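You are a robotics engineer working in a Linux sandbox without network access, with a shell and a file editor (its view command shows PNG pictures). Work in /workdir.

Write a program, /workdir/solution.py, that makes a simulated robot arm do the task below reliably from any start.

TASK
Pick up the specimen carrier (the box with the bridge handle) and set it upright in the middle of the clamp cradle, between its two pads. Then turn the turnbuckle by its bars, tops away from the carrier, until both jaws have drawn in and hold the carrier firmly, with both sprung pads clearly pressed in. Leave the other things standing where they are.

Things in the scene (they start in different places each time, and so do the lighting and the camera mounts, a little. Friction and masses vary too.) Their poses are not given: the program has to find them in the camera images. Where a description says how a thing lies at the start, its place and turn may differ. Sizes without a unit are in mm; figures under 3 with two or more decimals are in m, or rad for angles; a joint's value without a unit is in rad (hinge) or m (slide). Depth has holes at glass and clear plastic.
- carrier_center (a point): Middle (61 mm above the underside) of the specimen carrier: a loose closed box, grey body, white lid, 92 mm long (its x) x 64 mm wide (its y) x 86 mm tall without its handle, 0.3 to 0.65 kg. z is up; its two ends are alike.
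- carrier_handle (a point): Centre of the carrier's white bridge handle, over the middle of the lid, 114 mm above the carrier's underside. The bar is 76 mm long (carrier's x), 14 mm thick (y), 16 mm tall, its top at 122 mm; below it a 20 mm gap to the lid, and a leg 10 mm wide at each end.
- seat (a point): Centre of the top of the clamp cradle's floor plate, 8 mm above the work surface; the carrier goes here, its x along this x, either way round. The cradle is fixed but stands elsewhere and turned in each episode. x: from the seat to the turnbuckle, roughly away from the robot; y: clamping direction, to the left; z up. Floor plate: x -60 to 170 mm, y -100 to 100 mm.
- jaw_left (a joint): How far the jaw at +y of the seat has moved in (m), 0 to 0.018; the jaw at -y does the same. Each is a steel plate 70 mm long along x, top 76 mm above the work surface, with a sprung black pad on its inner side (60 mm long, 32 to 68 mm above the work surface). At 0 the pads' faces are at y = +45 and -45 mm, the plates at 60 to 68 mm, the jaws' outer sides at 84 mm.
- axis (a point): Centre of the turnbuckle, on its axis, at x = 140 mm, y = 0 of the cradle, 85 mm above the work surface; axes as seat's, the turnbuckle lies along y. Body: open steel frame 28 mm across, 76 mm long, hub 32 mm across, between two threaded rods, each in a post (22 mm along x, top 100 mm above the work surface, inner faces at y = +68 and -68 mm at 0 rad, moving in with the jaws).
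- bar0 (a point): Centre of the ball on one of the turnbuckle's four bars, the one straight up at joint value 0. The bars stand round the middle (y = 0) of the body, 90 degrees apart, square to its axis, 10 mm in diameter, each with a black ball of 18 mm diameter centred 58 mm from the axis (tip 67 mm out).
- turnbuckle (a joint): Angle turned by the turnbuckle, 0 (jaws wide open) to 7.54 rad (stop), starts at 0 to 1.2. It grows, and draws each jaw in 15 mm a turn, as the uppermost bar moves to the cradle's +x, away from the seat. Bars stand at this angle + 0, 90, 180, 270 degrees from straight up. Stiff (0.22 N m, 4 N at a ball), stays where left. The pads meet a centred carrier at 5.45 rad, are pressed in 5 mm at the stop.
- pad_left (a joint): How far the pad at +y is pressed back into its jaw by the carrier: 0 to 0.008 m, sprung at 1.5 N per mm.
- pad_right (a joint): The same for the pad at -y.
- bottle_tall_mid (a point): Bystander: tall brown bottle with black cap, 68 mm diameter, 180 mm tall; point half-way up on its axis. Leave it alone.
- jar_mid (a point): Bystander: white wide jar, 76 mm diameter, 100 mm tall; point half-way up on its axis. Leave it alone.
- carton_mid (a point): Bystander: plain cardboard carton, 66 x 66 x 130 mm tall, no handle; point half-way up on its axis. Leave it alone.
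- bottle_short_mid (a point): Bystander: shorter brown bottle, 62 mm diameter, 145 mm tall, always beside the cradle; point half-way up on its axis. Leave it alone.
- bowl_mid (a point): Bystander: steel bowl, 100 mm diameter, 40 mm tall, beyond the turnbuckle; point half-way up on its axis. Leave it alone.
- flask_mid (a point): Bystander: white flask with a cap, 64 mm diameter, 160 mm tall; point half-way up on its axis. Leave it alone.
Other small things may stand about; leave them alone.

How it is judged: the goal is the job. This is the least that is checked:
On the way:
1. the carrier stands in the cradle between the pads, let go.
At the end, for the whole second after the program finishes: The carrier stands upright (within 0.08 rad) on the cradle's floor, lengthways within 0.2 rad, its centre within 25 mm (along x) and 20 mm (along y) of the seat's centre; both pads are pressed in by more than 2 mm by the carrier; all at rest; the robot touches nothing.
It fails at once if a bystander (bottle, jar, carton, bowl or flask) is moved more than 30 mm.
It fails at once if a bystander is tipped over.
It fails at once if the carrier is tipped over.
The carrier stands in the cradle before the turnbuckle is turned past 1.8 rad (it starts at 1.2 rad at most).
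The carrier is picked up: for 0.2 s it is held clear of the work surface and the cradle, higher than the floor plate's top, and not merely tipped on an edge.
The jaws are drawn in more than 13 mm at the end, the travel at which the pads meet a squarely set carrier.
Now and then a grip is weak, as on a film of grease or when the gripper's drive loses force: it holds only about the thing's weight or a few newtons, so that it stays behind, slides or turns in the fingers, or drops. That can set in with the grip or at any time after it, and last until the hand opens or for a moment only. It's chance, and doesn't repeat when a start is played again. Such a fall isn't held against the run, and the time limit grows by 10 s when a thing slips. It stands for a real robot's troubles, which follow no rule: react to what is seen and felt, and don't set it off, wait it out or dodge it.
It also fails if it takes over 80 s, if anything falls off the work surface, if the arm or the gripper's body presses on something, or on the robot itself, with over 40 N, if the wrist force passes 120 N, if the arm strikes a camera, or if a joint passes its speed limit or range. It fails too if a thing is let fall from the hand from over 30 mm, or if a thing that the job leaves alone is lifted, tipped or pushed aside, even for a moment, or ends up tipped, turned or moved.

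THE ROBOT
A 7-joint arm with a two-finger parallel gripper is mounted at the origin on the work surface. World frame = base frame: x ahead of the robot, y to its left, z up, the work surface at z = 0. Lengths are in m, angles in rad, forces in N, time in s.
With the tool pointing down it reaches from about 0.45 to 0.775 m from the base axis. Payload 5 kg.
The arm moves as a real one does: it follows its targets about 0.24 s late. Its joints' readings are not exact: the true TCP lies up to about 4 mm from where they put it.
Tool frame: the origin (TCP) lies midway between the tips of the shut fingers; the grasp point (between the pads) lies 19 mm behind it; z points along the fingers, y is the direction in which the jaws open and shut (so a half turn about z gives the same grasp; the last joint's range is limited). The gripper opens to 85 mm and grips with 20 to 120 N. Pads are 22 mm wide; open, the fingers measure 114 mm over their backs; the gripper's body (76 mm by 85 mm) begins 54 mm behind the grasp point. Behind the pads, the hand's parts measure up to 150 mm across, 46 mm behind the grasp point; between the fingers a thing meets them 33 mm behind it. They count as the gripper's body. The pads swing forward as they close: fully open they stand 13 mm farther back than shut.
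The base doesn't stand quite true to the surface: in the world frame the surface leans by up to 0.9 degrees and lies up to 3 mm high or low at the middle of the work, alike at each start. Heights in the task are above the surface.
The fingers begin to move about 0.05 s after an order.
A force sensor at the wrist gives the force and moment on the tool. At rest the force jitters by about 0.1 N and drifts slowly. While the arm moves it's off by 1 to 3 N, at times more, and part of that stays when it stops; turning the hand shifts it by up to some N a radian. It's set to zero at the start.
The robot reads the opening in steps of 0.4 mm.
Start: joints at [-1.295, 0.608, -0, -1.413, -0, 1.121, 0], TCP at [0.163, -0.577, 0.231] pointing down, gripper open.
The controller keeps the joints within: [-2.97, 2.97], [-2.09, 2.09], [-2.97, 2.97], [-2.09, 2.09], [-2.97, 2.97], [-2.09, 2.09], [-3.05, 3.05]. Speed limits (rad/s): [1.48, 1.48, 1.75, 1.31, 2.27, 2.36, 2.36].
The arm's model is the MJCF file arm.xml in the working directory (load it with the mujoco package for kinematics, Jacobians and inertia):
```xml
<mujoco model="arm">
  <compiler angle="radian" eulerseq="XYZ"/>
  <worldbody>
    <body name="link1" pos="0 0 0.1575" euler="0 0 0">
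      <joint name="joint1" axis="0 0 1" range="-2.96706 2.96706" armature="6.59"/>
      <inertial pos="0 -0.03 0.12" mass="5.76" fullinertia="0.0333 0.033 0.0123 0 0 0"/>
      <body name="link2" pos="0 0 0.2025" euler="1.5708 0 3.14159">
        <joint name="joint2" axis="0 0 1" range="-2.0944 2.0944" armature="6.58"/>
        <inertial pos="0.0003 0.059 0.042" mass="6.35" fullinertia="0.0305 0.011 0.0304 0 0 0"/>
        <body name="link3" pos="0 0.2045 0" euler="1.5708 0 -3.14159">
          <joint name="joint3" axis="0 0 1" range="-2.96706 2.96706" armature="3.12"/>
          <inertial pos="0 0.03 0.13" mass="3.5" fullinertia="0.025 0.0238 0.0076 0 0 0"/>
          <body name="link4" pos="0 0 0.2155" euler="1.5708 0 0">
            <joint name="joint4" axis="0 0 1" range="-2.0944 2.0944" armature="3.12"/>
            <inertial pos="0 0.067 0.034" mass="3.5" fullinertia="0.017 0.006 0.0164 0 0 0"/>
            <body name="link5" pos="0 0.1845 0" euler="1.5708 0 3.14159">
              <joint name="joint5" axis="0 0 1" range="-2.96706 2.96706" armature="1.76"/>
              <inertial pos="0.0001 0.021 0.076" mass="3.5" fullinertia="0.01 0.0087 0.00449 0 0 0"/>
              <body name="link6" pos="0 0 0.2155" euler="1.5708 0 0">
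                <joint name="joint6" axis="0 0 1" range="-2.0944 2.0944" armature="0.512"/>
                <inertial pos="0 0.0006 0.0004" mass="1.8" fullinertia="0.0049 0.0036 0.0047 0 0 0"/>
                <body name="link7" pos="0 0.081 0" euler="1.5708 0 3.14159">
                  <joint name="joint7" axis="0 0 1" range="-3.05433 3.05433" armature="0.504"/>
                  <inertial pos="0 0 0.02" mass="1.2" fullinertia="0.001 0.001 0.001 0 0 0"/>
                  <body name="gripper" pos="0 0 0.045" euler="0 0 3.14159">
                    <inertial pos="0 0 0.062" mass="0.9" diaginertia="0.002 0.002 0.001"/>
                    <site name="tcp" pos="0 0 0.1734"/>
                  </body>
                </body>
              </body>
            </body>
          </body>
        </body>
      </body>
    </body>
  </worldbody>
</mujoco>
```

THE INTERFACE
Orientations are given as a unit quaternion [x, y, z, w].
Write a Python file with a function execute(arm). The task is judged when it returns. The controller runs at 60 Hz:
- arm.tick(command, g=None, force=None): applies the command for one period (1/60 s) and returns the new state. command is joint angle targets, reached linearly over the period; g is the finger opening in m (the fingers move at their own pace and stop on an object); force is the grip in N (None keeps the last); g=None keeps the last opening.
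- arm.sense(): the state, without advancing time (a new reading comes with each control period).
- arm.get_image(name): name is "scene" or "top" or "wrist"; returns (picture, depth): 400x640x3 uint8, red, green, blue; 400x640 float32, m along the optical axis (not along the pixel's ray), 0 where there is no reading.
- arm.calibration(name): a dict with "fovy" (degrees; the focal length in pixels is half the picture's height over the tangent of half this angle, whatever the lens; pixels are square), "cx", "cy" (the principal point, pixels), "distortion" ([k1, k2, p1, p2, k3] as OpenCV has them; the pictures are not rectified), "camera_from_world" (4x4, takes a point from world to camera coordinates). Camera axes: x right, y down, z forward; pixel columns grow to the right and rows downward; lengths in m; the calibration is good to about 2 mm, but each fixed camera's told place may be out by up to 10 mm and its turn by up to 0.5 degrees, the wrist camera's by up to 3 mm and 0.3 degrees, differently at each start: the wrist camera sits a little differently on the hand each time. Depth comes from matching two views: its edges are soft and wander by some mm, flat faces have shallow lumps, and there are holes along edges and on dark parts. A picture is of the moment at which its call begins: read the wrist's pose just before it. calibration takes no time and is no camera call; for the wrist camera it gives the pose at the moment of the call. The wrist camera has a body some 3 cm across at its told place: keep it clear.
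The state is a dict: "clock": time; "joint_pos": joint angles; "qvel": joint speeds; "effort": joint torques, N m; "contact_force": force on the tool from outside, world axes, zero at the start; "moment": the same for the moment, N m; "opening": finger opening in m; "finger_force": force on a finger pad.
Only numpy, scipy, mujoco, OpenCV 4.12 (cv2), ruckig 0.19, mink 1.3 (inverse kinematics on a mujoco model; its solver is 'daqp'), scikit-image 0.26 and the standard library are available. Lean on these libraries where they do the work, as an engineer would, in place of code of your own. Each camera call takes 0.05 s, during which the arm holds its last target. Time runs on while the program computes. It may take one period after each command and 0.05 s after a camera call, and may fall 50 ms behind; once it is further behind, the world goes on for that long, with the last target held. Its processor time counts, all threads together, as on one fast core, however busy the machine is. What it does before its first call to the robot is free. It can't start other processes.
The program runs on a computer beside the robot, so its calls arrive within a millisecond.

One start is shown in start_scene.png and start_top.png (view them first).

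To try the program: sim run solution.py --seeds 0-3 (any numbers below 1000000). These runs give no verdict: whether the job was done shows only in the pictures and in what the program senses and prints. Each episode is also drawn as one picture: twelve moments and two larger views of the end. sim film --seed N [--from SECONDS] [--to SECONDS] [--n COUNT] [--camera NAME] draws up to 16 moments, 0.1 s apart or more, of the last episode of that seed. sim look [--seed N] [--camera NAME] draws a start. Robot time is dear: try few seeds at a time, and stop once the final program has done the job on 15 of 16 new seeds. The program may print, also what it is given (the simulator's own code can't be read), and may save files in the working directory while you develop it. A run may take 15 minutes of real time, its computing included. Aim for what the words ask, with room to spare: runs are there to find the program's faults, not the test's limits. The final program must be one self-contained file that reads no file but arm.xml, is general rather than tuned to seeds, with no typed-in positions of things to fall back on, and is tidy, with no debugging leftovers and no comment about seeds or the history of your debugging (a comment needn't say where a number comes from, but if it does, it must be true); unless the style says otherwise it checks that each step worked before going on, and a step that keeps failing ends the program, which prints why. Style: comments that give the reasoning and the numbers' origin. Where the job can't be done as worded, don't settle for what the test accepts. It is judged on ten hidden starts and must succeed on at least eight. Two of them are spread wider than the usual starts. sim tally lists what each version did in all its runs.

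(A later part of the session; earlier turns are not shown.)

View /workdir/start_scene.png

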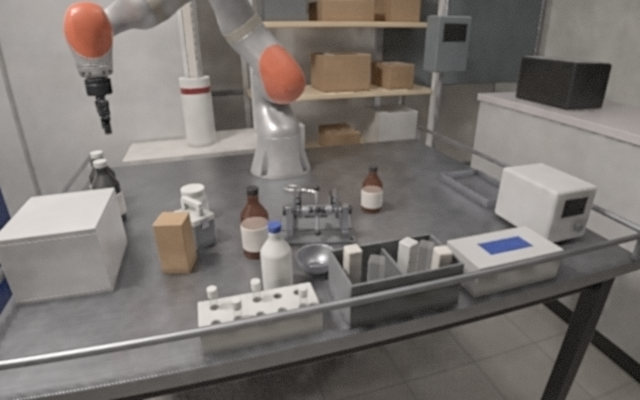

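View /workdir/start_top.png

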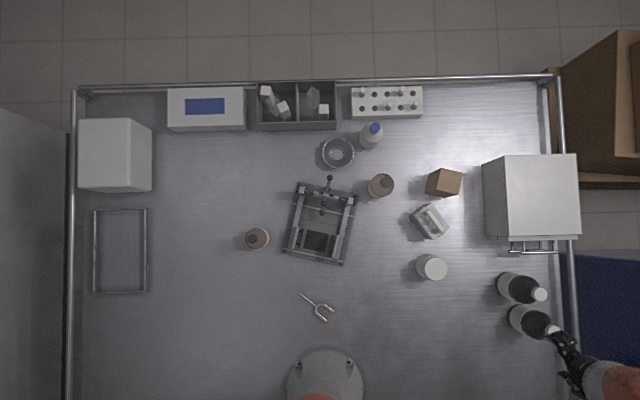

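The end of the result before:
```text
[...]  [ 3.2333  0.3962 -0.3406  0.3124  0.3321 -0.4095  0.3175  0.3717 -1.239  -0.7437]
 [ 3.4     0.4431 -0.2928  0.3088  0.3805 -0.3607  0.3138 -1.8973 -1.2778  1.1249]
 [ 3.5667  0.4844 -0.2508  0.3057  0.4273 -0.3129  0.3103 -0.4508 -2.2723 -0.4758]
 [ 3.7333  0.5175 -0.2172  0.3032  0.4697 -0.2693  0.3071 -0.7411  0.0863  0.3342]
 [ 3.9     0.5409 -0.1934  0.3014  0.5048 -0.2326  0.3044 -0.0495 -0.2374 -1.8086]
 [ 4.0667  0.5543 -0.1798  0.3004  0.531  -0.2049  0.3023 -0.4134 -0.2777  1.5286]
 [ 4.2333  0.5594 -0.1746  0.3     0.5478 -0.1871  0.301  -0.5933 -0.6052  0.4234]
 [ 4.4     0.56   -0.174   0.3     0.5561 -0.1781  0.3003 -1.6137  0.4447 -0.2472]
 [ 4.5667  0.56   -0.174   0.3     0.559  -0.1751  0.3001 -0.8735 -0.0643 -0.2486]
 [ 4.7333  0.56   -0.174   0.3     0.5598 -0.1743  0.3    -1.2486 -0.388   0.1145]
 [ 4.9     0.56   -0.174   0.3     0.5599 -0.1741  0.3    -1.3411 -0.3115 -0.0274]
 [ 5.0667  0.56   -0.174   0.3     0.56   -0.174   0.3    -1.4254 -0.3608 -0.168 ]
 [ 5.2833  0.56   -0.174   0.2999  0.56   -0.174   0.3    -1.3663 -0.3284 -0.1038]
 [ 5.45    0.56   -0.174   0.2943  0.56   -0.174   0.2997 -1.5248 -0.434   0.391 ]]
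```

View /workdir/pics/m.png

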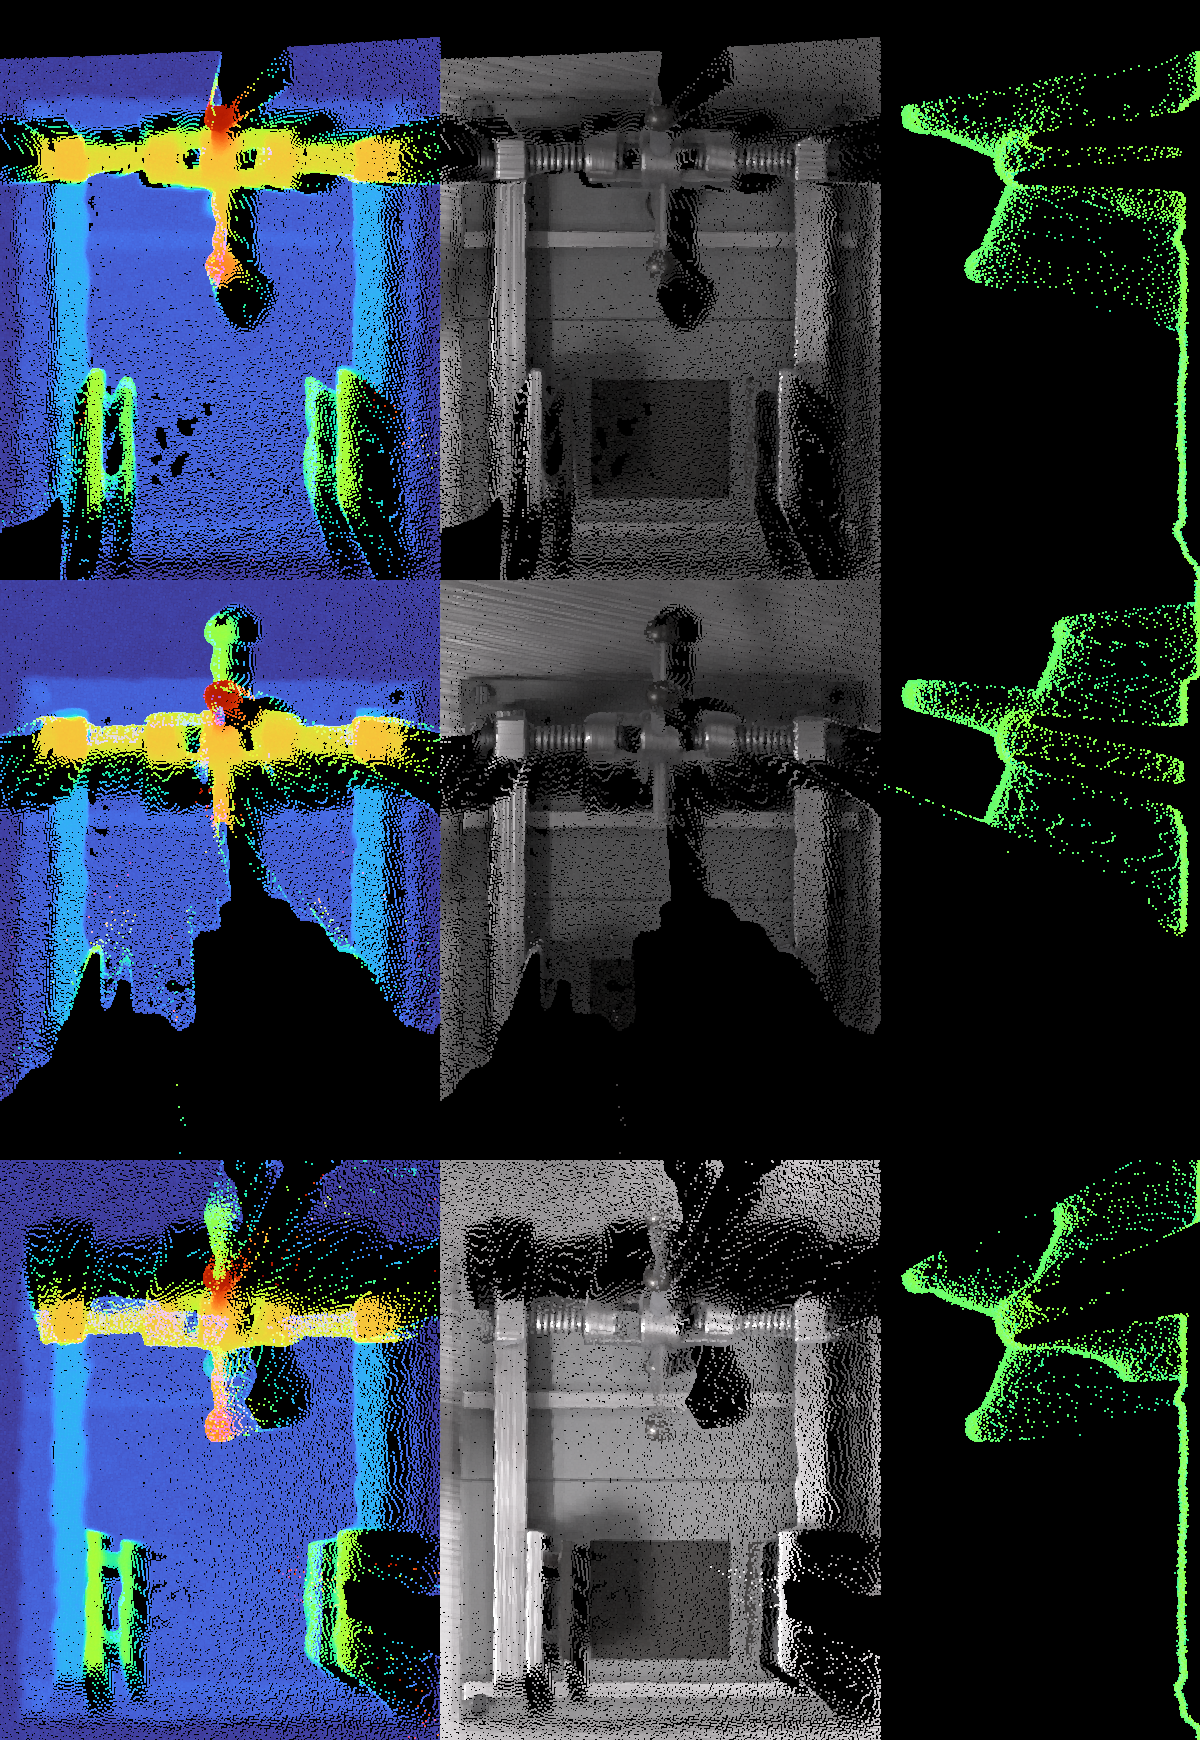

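```bash
cd /workdir; cat > solution.py <<'E'
"""Set the specimen carrier in the clamp cradle and clamp it with the turnbuckle.

1. The top camera's height map gives rough poses and a map of the obstacles.
2. Shape models fitted to the wrist camera's depth give the exact poses.
3. The carrier is taken by its handle, carried round the bystanders and lowered
   until the wrist feels the cradle take its weight. After a slip it is found
   again and gripped anew.
4. The shut fingers push the uppermost bar over, a quarter turn at a time, and
   the angle is measured after each stroke. A push, unlike a grip, does not tie
   the stiff arm to the ball's circle, so small errors cause no large forces.

Units are m, rad, N and s; poses are 4x4 matrices in the world frame. The sizes
of the things and of the hand come from the task description unless noted.
"""
import cv2
import mink
import mujoco
import numpy as np
import ruckig
from scipy import ndimage
from scipy.interpolate import interp1d
from scipy.optimize import least_squares
from scipy.spatial.transform import Rotation, Slerp
from skimage.graph import route_through_array

PERIOD = 1 / 60
JOINT_SPEED = 0.6 * np.array([1.48, 1.48, 1.75, 1.31, 2.27, 2.36, 2.36])  # 60 % of the limits
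REACH = (0.45, 0.775)
WIDE_OPEN = 0.085
FINGER_HALF_WIDTH = 0.011

LID_Z = 0.086
HANDLE_THICKNESS = 0.014
CARRIER_RADIUS = np.hypot(0.046, 0.032)
GRIP_Z = LID_Z + 0.007      # as deep as 4 mm of arm error allows: the most room to slide
GRIP_OPENING = 0.040        # 13 mm each side of the handle, yet slim among the bystanders
GRIP_FORCE = 80             # over ten times the heaviest carrier's weight

FLOOR_Z = 0.008
JAW_TOP = 0.076
AXIS_X, AXIS_Z = 0.140, 0.085
BAR_LENGTH, BAR_RADIUS, BALL_RADIUS = 0.058, 0.005, 0.009
JAW_PER_RAD = 0.015 / (2 * np.pi)
QUARTER = np.pi / 2
TOUCH_ANGLE = 5.45          # the pads meet a centred carrier
GOAL_ANGLE = 7.38           # pads 4.6 mm in, and the ball still 9 mm from the stop at 7.54
ANGLE_TOLERANCE = 0.15      # 0.4 mm of pad travel

VIEW_Z = 0.22               # fingertips 40 mm above the tallest bystander
TRAVEL_SPEED = 0.45
CARRY_SPEED = 0.22          # slow enough for a dropped carrier to land without toppling
WORK_SPEED = 0.12

# Height maps cover the arm's reach; a cell is a little over one top-camera pixel.
CELL = 0.004
GRID_ORIGIN = np.array([0.0, -0.85])
GRID_SHAPE = (225, 425)
GRID_XY = GRID_ORIGIN + CELL * np.moveaxis(np.indices(GRID_SHAPE), 0, -1)
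GRID_RADIUS = np.linalg.norm(GRID_XY, axis=-1)


class StepFailed(Exception):
    """A step cannot be completed; the message says why."""


# ------------------------------------------------------------------ geometry

def make_pose(position=(0, 0, 0), rotvec=(0, 0, 0)):
    pose = np.eye(4)
    pose[:3, :3] = Rotation.from_rotvec(rotvec).as_matrix()
    pose[:3, 3] = position
    return pose


def tool_at(frame, x, y, z):
    """Tool pose at a point of `frame`, pointing down, the camera on the frame's +x side."""
    return frame @ make_pose((x, y, z), (np.pi, 0, 0))


def raised(pose, height):
    return make_pose((0, 0, height)) @ pose


def to_local(frame, points):
    return (points - frame[:3, 3]) @ frame[:3, :3]


def relative(frame, pose):
    return np.linalg.inv(frame) @ pose


def yaw_of(pose):
    return np.arctan2(pose[1, 0], pose[0, 0])


def tilt_of(pose):
    return np.arccos(np.clip(pose[2, 2], -1, 1))


def wrap(angle, period):
    return (angle + period / 2) % period - period / 2


# -------------------------------------------------------------- shape models
# Each gives the signed distance from points, in the thing's frame, to its
# surface. The frames lie under the middle of the carrier and, on the work
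# surface, under the seat.

def box_distance(points, centre, half_size):
    excess = np.abs(points - centre) - half_size
    return np.linalg.norm(np.maximum(excess, 0), axis=1) + np.minimum(excess.max(axis=1), 0)


def carrier_distance(points):
    return np.minimum(box_distance(points, (0, 0, LID_Z / 2), (0.046, 0.032, LID_Z / 2)),
                      box_distance(points, (0, 0, 0.114), (0.038, 0.007, 0.008)))


def in_open_left_jaw(points, angle):
    """Maps points on either jaw to where they lie on the left jaw at angle 0."""
    return np.c_[points[:, 0], np.abs(points[:, 1]) + JAW_PER_RAD * angle, points[:, 2]]


def turnbuckle_distance(points, angle):
    """The rods' radius (8 mm) and posts' width (16 mm) are read off wrist pictures."""
    x, y, z = (points - (AXIS_X, 0, AXIS_Z)).T
    radius = np.hypot(x, z)
    off_bar = wrap(np.arctan2(x, z) - angle, QUARTER)
    past_ball = radius * np.cos(off_bar) - BAR_LENGTH
    across = np.hypot(radius * np.sin(off_bar), y)
    ball = np.hypot(past_ball, across) - BALL_RADIUS
    bar = np.hypot(np.maximum(past_ball, 0), across) - BAR_RADIUS
    body = np.maximum(radius - 0.014, np.abs(y) - 0.038)
    rods = np.maximum(radius - 0.008, np.abs(y) - 0.084)
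    posts = box_distance(in_open_left_jaw(points, angle), (AXIS_X, 0.076, 0.06), (0.011, 0.008, 0.04))
    return np.min([ball, bar, body, rods, posts], axis=0)


def cradle_distance(points, angle):
    on_jaw = in_open_left_jaw(points, angle)
    plates = box_distance(on_jaw, (0, 0.064, 0.05), (0.035, 0.004, 0.026))
    pads = box_distance(on_jaw, (0, 0.048, 0.05), (0.030, 0.003, 0.018))
    return np.min([plates, pads, turnbuckle_distance(points, angle)], axis=0)


def carrier_template(x, y):
    """Regions of the carrier seen from above: (mask, height, tolerance).

    The top camera's soft depth makes narrow parts look lower than they are,
    hence heights a little under the true ones for the handle, jaws and rods.
    """
    outside = np.maximum(np.abs(x) - 0.046, np.abs(y) - 0.032)
    return [((outside < -0.003) & (y > 0.012), LID_Z, 0.012),
            ((outside < -0.003) & (y < -0.012), LID_Z, 0.012),
            ((np.abs(x) < 0.034) & (np.abs(y) < 0.005), 0.117, 0.014),
            ((outside > 0.006) & (outside < 0.018), 0, 0.04)]


def cradle_template(x, y):
    """The same for the cradle: two jaws, two halves of the turnbuckle, low floor."""
    parts = [((np.abs(x) < 0.05) & (np.abs(y) < 0.03), FLOOR_Z, 0.015),
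             ((np.abs(x - 0.08) < 0.035) & (np.abs(np.abs(y) - 0.055) < 0.03), 0.015, 0.025)]
    for side in (y, -y):
        parts.append(((np.abs(x) < 0.032) & (np.abs(side - 0.056) < 0.010), 0.065, 0.025))
        parts.append(((np.abs(x - AXIS_X) < 0.008) & (np.abs(side - 0.048) < 0.034), 0.09, 0.025))
    return parts


# ---------------------------------------------------------------- perception

def point_cloud(depth, calibration):
    """World points of the pixels that have a depth reading."""
    focal = depth.shape[0] / 2 / np.tan(np.radians(calibration["fovy"]) / 2)
    matrix = np.array([[focal, 0, calibration["cx"]], [0, focal, calibration["cy"]], [0, 0, 1]])
    rows, columns = np.nonzero(depth > 0)
    pixels = np.c_[columns, rows].astype(np.float32)[:, None]
    rays = cv2.undistortPoints(pixels, matrix, np.asarray(calibration["distortion"]))[:, 0]
    in_camera = np.c_[rays, np.ones(len(rays))] * depth[rows, columns, None]
    return to_local(np.asarray(calibration["camera_from_world"]), in_camera)


def fit_surface(points):
    """Frame on the work surface, which leans against the world's xy plane."""
    low = points[(np.abs(points[:, 2]) < 0.03) & (np.hypot(points[:, 0], points[:, 1]) < 0.9)][::30]
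    if len(low) < 100:
        raise StepFailed("the work surface is not in view")
    design = np.c_[low[:, :2], np.ones(len(low))]
    slope_x, slope_y, height = least_squares(lambda plane: design @ plane - low[:, 2], np.zeros(3),
                                             loss="cauchy", f_scale=0.002).x
    return make_pose((0, 0, height), (slope_y, -slope_x, 0))


def cell_of(xy):
    return np.rint((xy - GRID_ORIGIN) / CELL).astype(int)


def height_map(points, surface):
    """Greatest height above the surface in each cell; NaN where nothing was seen."""
    local = to_local(surface, points)
    cells = cell_of(local[:, :2])
    inside = np.all((cells >= 0) & (cells < GRID_SHAPE), axis=1)
    heights = np.full(GRID_SHAPE, np.nan)
    np.fmax.at(heights, tuple(cells[inside].T), local[inside, 2])
    return heights


def match_template(heights, template, radius, yaws):
    """Best pose on the surface for a template, and its score from 0 to 1."""
    span = int(radius / CELL)
    x, y = CELL * np.mgrid[-span:span + 1, -span:span + 1]
    likeness = [np.nan_to_num(np.exp(-((heights - height) / tolerance) ** 2)).astype(np.float32)
                for _, height, tolerance in template(x, y)]
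    in_reach = (GRID_RADIUS > REACH[0] - 0.1) & (GRID_RADIUS < REACH[1] + 0.04)
    best_pose, best_score = None, -1
    for yaw in yaws:
        cos, sin = np.cos(yaw), np.sin(yaw)
        parts = template(cos * x + sin * y, cos * y - sin * x)
        score = in_reach * np.mean([cv2.filter2D(image, -1, (mask / mask.sum()).astype(np.float32))
                                    for image, (mask, _, _) in zip(likeness, parts)], axis=0)
        cell = np.unravel_index(score.argmax(), GRID_SHAPE)
        if score[cell] > best_score:
            best_pose, best_score = make_pose((*GRID_XY[cell], 0), (0, 0, yaw)), score[cell]
    return best_pose, best_score


def spot_carrier(heights):
    """Rough pose on the surface, or None. The ends are alike: half a turn is searched."""
    pose, score = match_template(heights, carrier_template, 0.085, np.radians(np.arange(-90, 90, 7.5)))
    return pose if score > 0.5 else None


def spot_cradle(heights):
    """Rough pose on the surface, or None. Its x points roughly away from the robot."""
    pose, score = match_template(heights, cradle_template, 0.175, np.radians(np.arange(-75, 76, 5)))
    return pose if score > 0.5 else None


def fit_model(points, distance, pose, free, joints=(), gates=(0.02, 0.01, 0.005)):
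    """Refines a pose, and joint values, so that the points lie on the model.

    `free` lists which of x, y, z, roll, pitch, yaw may change. Each round uses
    only points within its gate of the model, which sheds neighbouring things.
    Returns the pose, the joint values and the points (local) within 3 mm of the model.
    """
    def moved(values):
        change = np.zeros(6)
        change[list(free)] = values[:len(free)]
        return make_pose(change[:3], change[3:])

    for gate in gates:
        local = to_local(pose, points)
        near = local[np.abs(distance(local, *joints)) < gate]
        if len(near) < 100:
            break
        near = near[::1 + len(near) // 2500]
        values = least_squares(lambda v: distance(to_local(moved(v), near), *v[len(free):]),
                               np.r_[np.zeros(len(free)), joints], loss="soft_l1", f_scale=0.001,
                               x_scale="jac", ftol=1e-4, max_nfev=25).x
        pose, joints = pose @ moved(values), values[len(free):]
    local = to_local(pose, points)
    return pose, joints, local[np.abs(distance(local, *joints)) < 0.003]


def fit_carrier(points, guess):
    """Full pose of the carrier near `guess`, or None unless both lid and handle are there."""
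    local = to_local(guess, points)
    # Only its top is used: lower down are smeared depth edges and, in the cradle, the jaws.
    top = (local[:, 2] > JAW_TOP - 0.003) & (np.linalg.norm(local[:, :2], axis=1) < 0.08)
    pose, _, matched = fit_model(points[top], carrier_distance, guess, range(6))
    on_handle = np.count_nonzero(matched[:, 2] > 0.11)
    return pose if on_handle > 300 and len(matched) - on_handle > 1500 else None


def fit_clamp(points, distance, guess, free, angles):
    """Cradle pose and turnbuckle angle, started from the best of the candidate `angles`."""
    def on_bars(local):
        radius = np.hypot(local[:, 0] - AXIS_X, local[:, 2] - AXIS_Z)
        return local[(radius > 0.025) & (radius < 0.072) & (np.abs(local[:, 1]) < 0.012)
                     & (local[:, 2] > AXIS_Z - 0.01)]

    bars = on_bars(to_local(guess, points))[::3]
    angle = max(angles, key=lambda a: np.count_nonzero(np.abs(turnbuckle_distance(bars, a)) < 0.003))
    pose, (angle,), matched = fit_model(points, distance, guess, free, [angle], gates=(0.01, 0.005))
    return (pose, angle) if len(on_bars(matched)) > 300 else None


def obstacle_map(heights, carrier, cradle):
    """Heights of all but the carrier and the jaws (poses as found in this same map)."""
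    heights = heights.copy()
    for pose, radius in ((carrier, CARRIER_RADIUS + 0.008), (cradle, 0.1)):
        heights[np.linalg.norm(GRID_XY - pose[:2, 3], axis=-1) < radius] = 0
    # A glass bottle is a hole round its cap, so holes (but not single dropouts)
    # count as tall as the tallest thing within a bottle's radius.
    holes = ndimage.binary_opening(np.isnan(heights), np.ones((2, 2)))
    heights = np.nan_to_num(heights)
    return np.where(holes, ndimage.maximum_filter(heights, 2 * round(0.034 / CELL) + 1), heights)


def plan_route(obstacles, start, goal):
    """Route (xy on the surface) for the carrier, and the height to carry its underside at.

    It goes round things where there is room, so that a carrier that slips
    falls on bare bench, and high enough to clear whatever it has to cross.
    """
    clearance = CELL * ndimage.distance_transform_edt(obstacles < 0.04)
    cost = 1 + 100 * np.clip(1 - clearance / (CARRIER_RADIUS + 0.04), 0, 1) ** 2
    cost += 1000 * np.abs(GRID_RADIUS - np.clip(GRID_RADIUS, REACH[0], REACH[1] - 0.04))
    cells, _ = route_through_array(cost, cell_of(start), cell_of(goal))
    route = np.vstack([start, GRID_XY[tuple(np.transpose(cells))][5:-5:5], goal])
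    # 20 mm beyond the carrier's corners covers the map's error and the rounding of the route.
    swept = np.any([np.linalg.norm(GRID_XY - xy, axis=-1) < CARRIER_RADIUS + 0.02 for xy in route], axis=0)
    return route, max(obstacles[swept].max(), JAW_TOP) + 0.02


# -------------------------------------------------------------------- motion

class Robot:
    """Cartesian moves, gripper and cameras on top of the 60 Hz joint interface."""

    def __init__(self, arm):
        model = mujoco.MjModel.from_xml_path("arm.xml")
        self.kinematics = mink.Configuration(model)
        self.tool_task = mink.FrameTask("tcp", "site", position_cost=1.0, orientation_cost=0.5)
        # The spare degree of freedom holds joint 3 near zero, which keeps the elbow up.
        self.elbow_task = mink.PostureTask(model, cost=[0, 0, 0.02, 0, 0, 0, 0])
        self.elbow_task.set_target(np.zeros(7))
        self.limits = [mink.ConfigurationLimit(model, min_distance_from_limits=0.02)]
        self.arm = arm
        self.state = arm.sense()
        self.target = np.array(self.state["joint_pos"])

    def forward(self, joints):
        self.kinematics.update(np.asarray(joints))
        return self.kinematics.get_transform_frame_to_world("tcp", "site").as_matrix()

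    def inverse(self, pose, start):
        """Joint angles for a pose close to that of the angles `start`."""
        self.kinematics.update(start)
        self.tool_task.set_target(mink.SE3.from_matrix(pose))
        for _ in range(20):
            step = mink.solve_ik(self.kinematics, [self.tool_task, self.elbow_task], 1.0, "daqp",
                                 damping=1e-6, limits=self.limits)
            self.kinematics.integrate_inplace(step, 1.0)
            if np.linalg.norm(self.tool_task.compute_error(self.kinematics)) < 3e-4:
                return self.kinematics.q
        raise StepFailed(f"the point {pose[:3, 3].round(3)} is out of reach")

    @property
    def tool(self):
        return self.forward(self.state["joint_pos"])

    @property
    def force(self):
        return np.array(self.state["contact_force"])

    def tick(self, opening=None):
        self.state = self.arm.tick(self.target, opening, GRIP_FORCE)

    def settle(self):
        """Waits, a second at most, until the lagging arm is within about 0.5 mm of its target."""
        for _ in range(60):
            self.tick()
            if np.abs(self.state["joint_pos"] - self.target).max() < 0.001:
                return

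    def resting_force(self):
        readings = []
        for _ in range(6):
            self.tick()
            readings.append(self.force)
        return np.mean(readings, axis=0)

    def set_fingers(self, opening):
        """Orders an opening and waits until the fingers have stood still for 0.15 s."""
        history = []
        for _ in range(120):
            self.tick(opening)
            history.append(self.state["opening"])
            if len(history) > 14 and np.ptp(history[-9:]) < 0.0005:
                return

    def joint_path(self, waypoints, speed, rounding):
        """Joint angles along the waypoints as a function of the time they take at full speed."""
        poses = np.array([self.forward(self.target), *waypoints])
        turns = Rotation.from_matrix(poses[:, :3, :3])
        # A radian of turn counts as 0.12 m, about what the hand's outermost parts travel.
        lengths = np.hypot(np.linalg.norm(np.diff(poses[:, :3, 3], axis=0), axis=1),
                           0.12 * (turns[:-1].inv() * turns[1:]).magnitude())
        knots = np.r_[0, np.cumsum(lengths + 1e-6)]
        samples, step = np.linspace(0, knots[-1], 3 + int(2 * knots[-1] / rounding), retstep=True)
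        # Mirroring the path through its ends keeps them in place while corners are rounded.
        margin = len(samples) - 1
        positions = np.pad(interp1d(knots, poses[:, :3, 3], axis=0)(samples),
                           ((margin, margin), (0, 0)), "reflect", reflect_type="odd")
        positions = ndimage.gaussian_filter1d(positions, 2, axis=0, radius=min(margin, 6))[margin:-margin]
        path = [self.target]
        for position, rotvec in zip(positions[1:], Slerp(knots, turns)(samples[1:]).as_rotvec()):
            path.append(self.inverse(make_pose(position, rotvec), path[-1]))
        durations = np.maximum(step / speed, (np.abs(np.diff(path, axis=0)) / JOINT_SPEED).max(axis=1))
        return interp1d(np.r_[0, np.cumsum(durations)], path, axis=0, fill_value="extrapolate")

    def move(self, waypoints, speed, rounding=0.012, stop_if=None):
        """Moves through the waypoints, corners rounded; False if `stop_if` cut the move short."""
        path = self.joint_path(waypoints, speed, rounding)
        profile, timing = ruckig.InputParameter(1), ruckig.Trajectory(1)
        profile.target_position = [path.x[-1]]
        # These limits reach full speed in 0.35 s.
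        profile.max_velocity, profile.max_acceleration, profile.max_jerk = [1], [4], [40]
        ruckig.Ruckig(1).calculate(profile, timing)
        for time in np.arange(PERIOD, timing.duration + PERIOD, PERIOD):
            self.target = path(timing.at_time(min(time, timing.duration))[0][0])
            self.tick()
            if stop_if and stop_if():
                self.settle()
                return False
        self.settle()
        return True

    def move_to_contact(self, waypoints, speed, touching, rounding=0.004):
        """Like `move`, but on contact the target falls back to where the lagging arm is."""
        def stop():
            if not touching():
                return False
            self.target = np.array(self.state["joint_pos"])
            return True

        return not self.move(waypoints, speed, rounding, stop)

    def travel(self, goal, height):
        """Rises to `height`, swings round the base and ends at `goal`."""
        start = self.forward(self.target)
        ends = [(np.hypot(*pose[:2, 3]), np.arctan2(pose[1, 3], pose[0, 3])) for pose in (start, goal)]
        # Yaw is interpolated relative to the arm's bearing, so joint 7 never crosses its limit.
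        twists = [wrap(yaw_of(pose) - end[1], 2 * np.pi) for pose, end in zip((start, goal), ends)]
        waypoints = []
        for (radius, bearing), twist in zip(np.linspace(*ends, 12), np.linspace(*twists, 12)):
            place = make_pose((radius * np.cos(bearing), radius * np.sin(bearing), 0), (0, 0, bearing + twist))
            waypoints.append(tool_at(place, 0, 0, height))
        self.move([*waypoints, goal], TRAVEL_SPEED, rounding=0.025)

    def look(self, camera):
        calibration = self.arm.calibration(camera)
        return point_cloud(self.arm.get_image(camera)[1], calibration)


# ------------------------------------------------------------------- the job

def pushing_point(lean):
    """Cradle x and z of the TCP when the fingers' side touches a bar leaning by `lean`."""
    # The tips reach 9 mm below the ball's centre. Behind a rising ball they start
    # lower and climb faster than its surface, so friction helps and cannot jam.
    overlap = 0.009 + 0.015 * max(-lean, 0)
    tip = max(BAR_LENGTH * np.cos(lean) - overlap, 0.025)    # 9 mm above the hub
    on_ball = BAR_LENGTH * np.sin(lean) - BALL_RADIUS
    on_bar = tip * np.tan(lean) - BAR_RADIUS / np.cos(lean)
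    return AXIS_X + min(on_ball, on_bar) - FINGER_HALF_WIDTH, AXIS_Z + tip


class Job:
    """The steps of the task, and what has been measured so far."""

    def __init__(self, robot):
        self.robot = robot
        self.surface = self.cradle = self.carrier = self.obstacles = self.angle = None
        self.finger_y = 0.0     # tool y at which the wrist camera sees the fingers meet

    def run(self):
        self.survey()
        self.seat_carrier()
        self.tighten()
        self.check_clamped()

    def measure(self, what, fit):
        """Applies `fit` to fresh wrist pictures until it gives a result."""
        for _ in range(3):
            result = fit(self.robot.look("wrist"))
            if result is not None:
                return result
        raise StepFailed(f"the wrist camera does not find {what}")

    def survey(self):
        """Finds the surface, the cradle, the obstacles and the carrier."""
        points = self.robot.look("top")
        self.surface = fit_surface(points)
        heights = height_map(points, self.surface)
        carrier, cradle = spot_carrier(heights), spot_cradle(heights)
        if carrier is None or cradle is None:
            raise StepFailed("the top camera does not find both the carrier and the cradle")

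        # The swing from the start passes over bench equipment taller than the bystanders.
        self.robot.travel(tool_at(self.surface @ cradle, 0.08, 0, VIEW_Z), VIEW_Z + 0.07)
        self.cradle, self.angle = self.measure("the cradle", self.fit_cradle)

        # The top camera may be out by 20 mm; the cradle, seen by both cameras, tells by how much.
        shift = (relative(self.surface, self.cradle) - cradle)[:2, 3]
        self.obstacles = ndimage.shift(obstacle_map(heights, carrier, cradle), shift / CELL, order=0)
        self.carrier = self.surface @ make_pose((*shift, 0)) @ carrier
        self.locate_carrier()

    def fit_cradle(self, points):
        self.surface = fit_surface(points)
        heights = to_local(self.surface, points)[:, 2]
        rough = spot_cradle(height_map(points[heights < 0.16], self.surface))
        if rough is None:
            return None
        points = points[(heights > 0.05) & (heights < 0.16)]
        upright = (0, 1, 2, 5)
        # The frame comes first, without the bars, at the middle of the start range (0 to 1.2).
        beside_bars = np.abs(to_local(self.surface @ rough, points)[:, 1]) > 0.02
        pose, _, _ = fit_model(points[beside_bars], lambda p: cradle_distance(p, 0.6),
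                               self.surface @ rough, upright, gates=(0.02, 0.01))
        return fit_clamp(points, cradle_distance, pose, upright, np.arange(-0.1, 1.35, 0.05))

    def facing_out(self, carrier):
        """Of the carrier's two like ends, makes +x the one needing less turning to the cradle's."""
        aligned = carrier[:3, 0] @ self.cradle[:3, 0] >= 0
        return carrier if aligned else carrier @ make_pose(rotvec=(0, 0, np.pi))

    def locate_carrier(self):
        """Looks down, hand open, on where the carrier should be, and measures its pose."""
        def find(points):
            points = points[to_local(self.surface, points)[:, 2] < VIEW_Z - 0.02]
            rough = spot_carrier(height_map(points, self.surface))
            return None if rough is None else fit_carrier(points, self.surface @ rough)

        guess = relative(self.surface, self.facing_out(self.carrier))
        below = self.surface @ make_pose((*guess[:2, 3], 0), (0, 0, yaw_of(guess)))
        view = tool_at(below, -0.01, 0, VIEW_Z)
        self.robot.travel(view, view[2, 3])
        if self.robot.state["opening"] < WIDE_OPEN - 0.005:
            self.robot.set_fingers(WIDE_OPEN)
        self.carrier = self.facing_out(self.measure("the carrier standing upright", find))

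    def is_seated(self):
        """Standing on the cradle's floor, about twice as true as the task demands."""
        pose = relative(self.cradle, self.carrier)
        return (np.all(np.abs(pose[:3, 3] - (0, 0, FLOOR_Z)) < (0.010, 0.010, 0.005))
                and abs(yaw_of(pose)) < 0.1 and tilt_of(pose) < 0.04)

    def seat_carrier(self):
        for _ in range(5):
            trouble = self.transfer()
            self.robot.set_fingers(GRIP_OPENING)
            self.locate_carrier()
            if self.is_seated():
                return
            print(f"Not seated yet: {trouble or 'the carrier stands askew'}.")
        raise StepFailed("the carrier is not in the cradle after five tries")

    def holding(self):
        return abs(self.robot.state["opening"] - HANDLE_THICKNESS) < 0.005

    def see_held_carrier(self, in_hand):
        """Measures the carrier's pose in the tool frame anew; None if it is gone."""
        self.carrier = self.robot.tool @ in_hand
        if not self.holding():
            return None
        points = self.robot.look("wrist")
        local = to_local(self.robot.tool, points)
        points = points[(local[:, 0] > FINGER_HALF_WIDTH + 0.004) & (local[:, 2] > -0.04)]
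        # It can slide down the pads by up to 30 mm before it falls.
        for slide in (0, 0.012, 0.024):
            seen = fit_carrier(points, raised(self.carrier, -slide))
            if seen is not None:
                self.carrier = seen
                return relative(self.robot.tool, seen)
        return None

    def transfer(self):
        """One try at moving the carrier to the seat; returns what went wrong, if anything."""
        robot, start = self.robot, self.carrier
        seat = self.cradle @ make_pose((0, 0, FLOOR_Z))
        on_surface = [relative(self.surface, pose) for pose in (start, seat)]
        route, height = plan_route(self.obstacles, *(pose[:2, 3] for pose in on_surface))
        yaws = np.linspace(*np.unwrap([yaw_of(pose) for pose in on_surface]), len(route))

        grasp = tool_at(start, 0, 0, GRIP_Z)
        robot.tick(GRIP_OPENING)
        robot.move([raised(grasp, 0.07), grasp], CARRY_SPEED)
        robot.set_fingers(0)
        if not self.holding():
            return "the fingers missed the handle"

        # A grip that is weak from the start shows in a short lift, where a slip does no harm.
        robot.move([raised(grasp, 0.015)], WORK_SPEED)
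        expected = relative(grasp, start)
        in_hand = self.see_held_carrier(expected)
        if in_hand is None or np.linalg.norm((in_hand - expected)[:3, 3]) > 0.008:
            robot.move([grasp], WORK_SPEED / 4)
            return "the carrier slid as it was lifted"
        # The fingers centre the handle, so its seen offset is the wrist camera's own.
        self.finger_y = (in_hand @ (0, 0, 0.114, 1))[1]

        waypoints = [self.surface @ make_pose((*xy, height), (0, 0, yaw)) @ in_hand
                     for xy, yaw in zip(route, yaws)]
        robot.move(waypoints, CARRY_SPEED, stop_if=lambda: not self.holding())
        in_hand = self.see_held_carrier(in_hand)
        if in_hand is None:
            return "the carrier fell on the way"
        return self.set_down(seat, in_hand)

    def set_down(self, place, in_hand):
        """Lowers the carrier onto `place` until the wrist feels its weight taken."""
        robot, goal = self.robot, place @ np.linalg.inv(in_hand)
        self.carrier = place
        robot.move([raised(goal, JAW_TOP + 0.005), raised(goal, 0.004)], WORK_SPEED)
        hanging = robot.resting_force()[2]
        robot.move_to_contact([raised(goal, -0.005)], 0.006, lambda: robot.force[2] > hanging + 2.5)

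    def fit_turnbuckle(self, points):
        local = to_local(self.cradle, points)
        near = np.all(np.abs(local - (AXIS_X, 0, 0.11)) < (0.072, 0.1, 0.045), axis=1)
        # The bars look alike every quarter turn; a stroke may fall short but hardly overshoots.
        candidates = self.angle + np.arange(0.3 - QUARTER, 0.3, 0.05)
        return fit_clamp(points[near], turnbuckle_distance, self.cradle, (0, 1, 2), candidates)

    def fingers_at(self, x, z):
        return tool_at(self.cradle, x, 0, z) @ make_pose((0, -self.finger_y, 0))

    def tighten(self):
        """Pushes bar after bar over the top until the measured angle is at the goal."""
        robot = self.robot
        over_balls = AXIS_Z + BAR_LENGTH + BALL_RADIUS + 0.012
        last_lean = GOAL_ANGLE % QUARTER
        standoff = 0.008

        def next_lean():
            return (self.angle + 0.7) % QUARTER - 0.7

        robot.tick(0)
        approach = []
        for _ in range(9):
            behind = pushing_point(next_lean())[0] - standoff
            robot.move([*approach, self.fingers_at(behind, over_balls)], CARRY_SPEED, rounding=0.006)
            self.cradle, self.angle = self.measure("the turnbuckle", self.fit_turnbuckle)
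            if self.angle > GOAL_ANGLE - ANGLE_TOLERANCE:
                return
            lean = next_lean()
            turn = min(last_lean - lean, GOAL_ANGLE - self.angle)
            arc = [pushing_point(a) for a in np.linspace(lean, lean + turn, 20)]
            behind = arc[0][0] - standoff
            stroke = [(behind, over_balls), (behind, arc[0][1] - 0.003), *arc]
            free = robot.force
            robot.move_to_contact([self.fingers_at(*point) for point in stroke], 0.07,
                                  lambda: np.linalg.norm(robot.force - free) > 30)
            self.angle += turn
            approach = [self.fingers_at(arc[-1][0] - standoff, over_balls)]
        raise StepFailed("the turnbuckle does not reach its goal angle")

    def check_clamped(self):
        self.locate_carrier()
        offset = relative(self.cradle, self.carrier)[1, 3]
        pressed = JAW_PER_RAD * (self.angle - TOUCH_ANGLE) + np.array([offset, -offset])
        if not self.is_seated():
            raise StepFailed("the carrier shifted while it was clamped")
        print(f"Clamped at {self.angle:.2f} rad; pads pressed in by about {(1000 * pressed).round(1)} mm.")


def execute(arm):
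    cv2.setNumThreads(1)    # all threads' processor time counts against the clock
    try:
        Job(Robot(arm)).run()
    except StepFailed as reason:
        print(f"Stopped: {reason}.")
E
cat > devtail.py <<'E'

import pickle, time as _t, traceback
np.set_printoptions(precision=4,suppress=True,linewidth=170)
class Spy:
    def __init__(s,a): s.a=a;s.log=[];s.im=[];s.cal=None
    def tick(s,c,g=None,f=None):
        st=s.a.tick(c,g,f); s.log.append(np.r_[st['clock'],c,st['joint_pos'],st['contact_force'],st['moment'],st['opening'],st['finger_force']]);return st
    def sense(s): return s.a.sense()
    def calibration(s,n): s.cal=s.a.calibration(n);return s.cal
    def get_image(s,n):
        st=s.a.sense();r=s.a.get_image(n);s.im.append((n,st['clock'],st['joint_pos'],*r,s.cal));return r
def p6(T): return None if T is None else np.r_[T[:3,3]*1000,Rotation.from_matrix(T[:3,:3]).as_rotvec()].round(3)
def hook(name,show):
    f=getattr(Job,name)
    def g(self,*a,**k):
        sp=self.robot.arm;i=len(sp.log);r=f(self,*a,**k);L=np.array(sp.log[i:])
        print(f"{sp.sense()['clock']:5.1f} {name}",show(self,r),'Fmax %.1f'%np.linalg.norm(L[:,15:18],axis=1).max() if len(L) else '');return r
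    setattr(Job,name,g)
hook('fit_cradle',lambda s,r:r and f'{p6(r[0])} {r[1]:.3f}')
hook('fit_turnbuckle',lambda s,r:r and f'{p6(r[0])[:3]} {r[1]:.3f} exp {s.angle:.3f} F {np.linalg.norm(np.array(s.robot.arm.log[-220:])[:,15:18],axis=1).max():.1f}')
hook('locate_carrier',lambda s,r:p6(relative(s.cradle,s.carrier)))
hook('see_held_carrier',lambda s,r:None if r is None else p6(make_pose(rotvec=(np.pi,0,0))@r))
hook('set_down',lambda s,r:r)
_pr=plan_route
def plan_route(o,a,b):
    r=_pr(o,a,b);ROUTES.append((o,*r));print('      route',len(r[0]),round(r[1],3));return r
ROUTES=[]
_ex=execute
def execute(arm):
    s=Spy(arm);ROUTES.clear()
    try:_ex(s)
    except Exception: print(traceback.format_exc())
    n=f'data/r_{_t.time_ns()%10**12}.pkl';print(n);pickle.dump((np.array(s.log),s.im,ROUTES),open(n,'wb'))
E
cat > t.py <<'E'
from solution import *
import pickle,glob,time
np.set_printoptions(precision=4,suppress=True,linewidth=170);cv2.setNumThreads(1)
d=pickle.load(open(glob.glob('data/p0*')[0],'rb'));o,l=pickle.load(open('data/p1.pkl','rb'))
t=time.process_time()
P=point_cloud(*d['top'][1:]);S=fit_surface(P);H=height_map(P,S)
print(match_template(H, carrier_template, 0.085, np.radians(np.arange(-90, 90, 7.5))),match_template(H, cradle_template, 0.175, np.radians(np.arange(-75, 76, 5))),time.process_time()-t)
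j=Job(None);t=time.process_time();print(j.fit_cradle(point_cloud(*o[4][1:3])),time.process_time()-t)
t=time.process_time();P=point_cloud(*o[2][1:3]);P=P[P[:,2]<.2];r=spot_carrier(height_map(P,j.surface));print(r,relative(j.surface,fit_carrier(P,j.surface@r)),time.process_time()-t)
class A:
    n=0
    def sense(s): return d['state']
    def tick(s,q,g,f): s.n+=1;return dict(d['state'],joint_pos=q)
a=A();R=Robot(a);t=time.process_time();R.travel(tool_at(j.surface@r,0,0,.22),.29);print(R.tool,R.target,a.n/60,time.process_time()-t)
E
python t.py
```

```text
(array([[ 0.5  ,  0.866,  0.   ,  0.584],
       [-0.866,  0.5  , -0.   , -0.166],
       [-0.   ,  0.   ,  1.   ,  0.   ],
       [ 0.   ,  0.   ,  0.   ,  1.   ]]), np.float32(0.76727843)) (array([[ 0.9848, -0.1736,  0.    ,  0.472 ],
       [ 0.1736,  0.9848,  0.    ,  0.202 ],
       [ 0.    ,  0.    ,  1.    ,  0.    ],
       [ 0.    ,  0.    ,  0.    ,  1.    ]]), np.float32(0.8245433)) 3.000022853
(array([[ 0.9785, -0.2059,  0.0156,  0.4624],
       [ 0.206 ,  0.9785, -0.0071,  0.2004],
       [-0.0138,  0.0101,  0.9999,  0.0039],
       [ 0.    ,  0.    ,  0.    ,  1.    ]]), np.float64(0.3906222952766128)) 2.4378995429999994
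[[ 0.5    0.866  0.     0.572]
 [-0.866  0.5   -0.    -0.174]
 [-0.     0.     1.     0.   ]
 [ 0.     0.     0.     1.   ]] [[ 0.4606  0.8876  0.0016  0.5742]
 [-0.8876  0.4606 -0.0011 -0.1745]
 [-0.0017 -0.0009  1.     -0.0003]
 [ 0.      0.      0.      1.    ]] 1.4003183860000004
[[ 0.4999 -0.866  -0.0156  0.5753]
 [-0.866  -0.5     0.0071 -0.1755]
 [-0.0139  0.01   -0.9999  0.2203]
 [ 0.      0.      0.      1.    ]] [-0.2972  0.6337  0.     -1.4004  0.0024  1.1245  0.749 ] 2.0 0.05706448900000005
```

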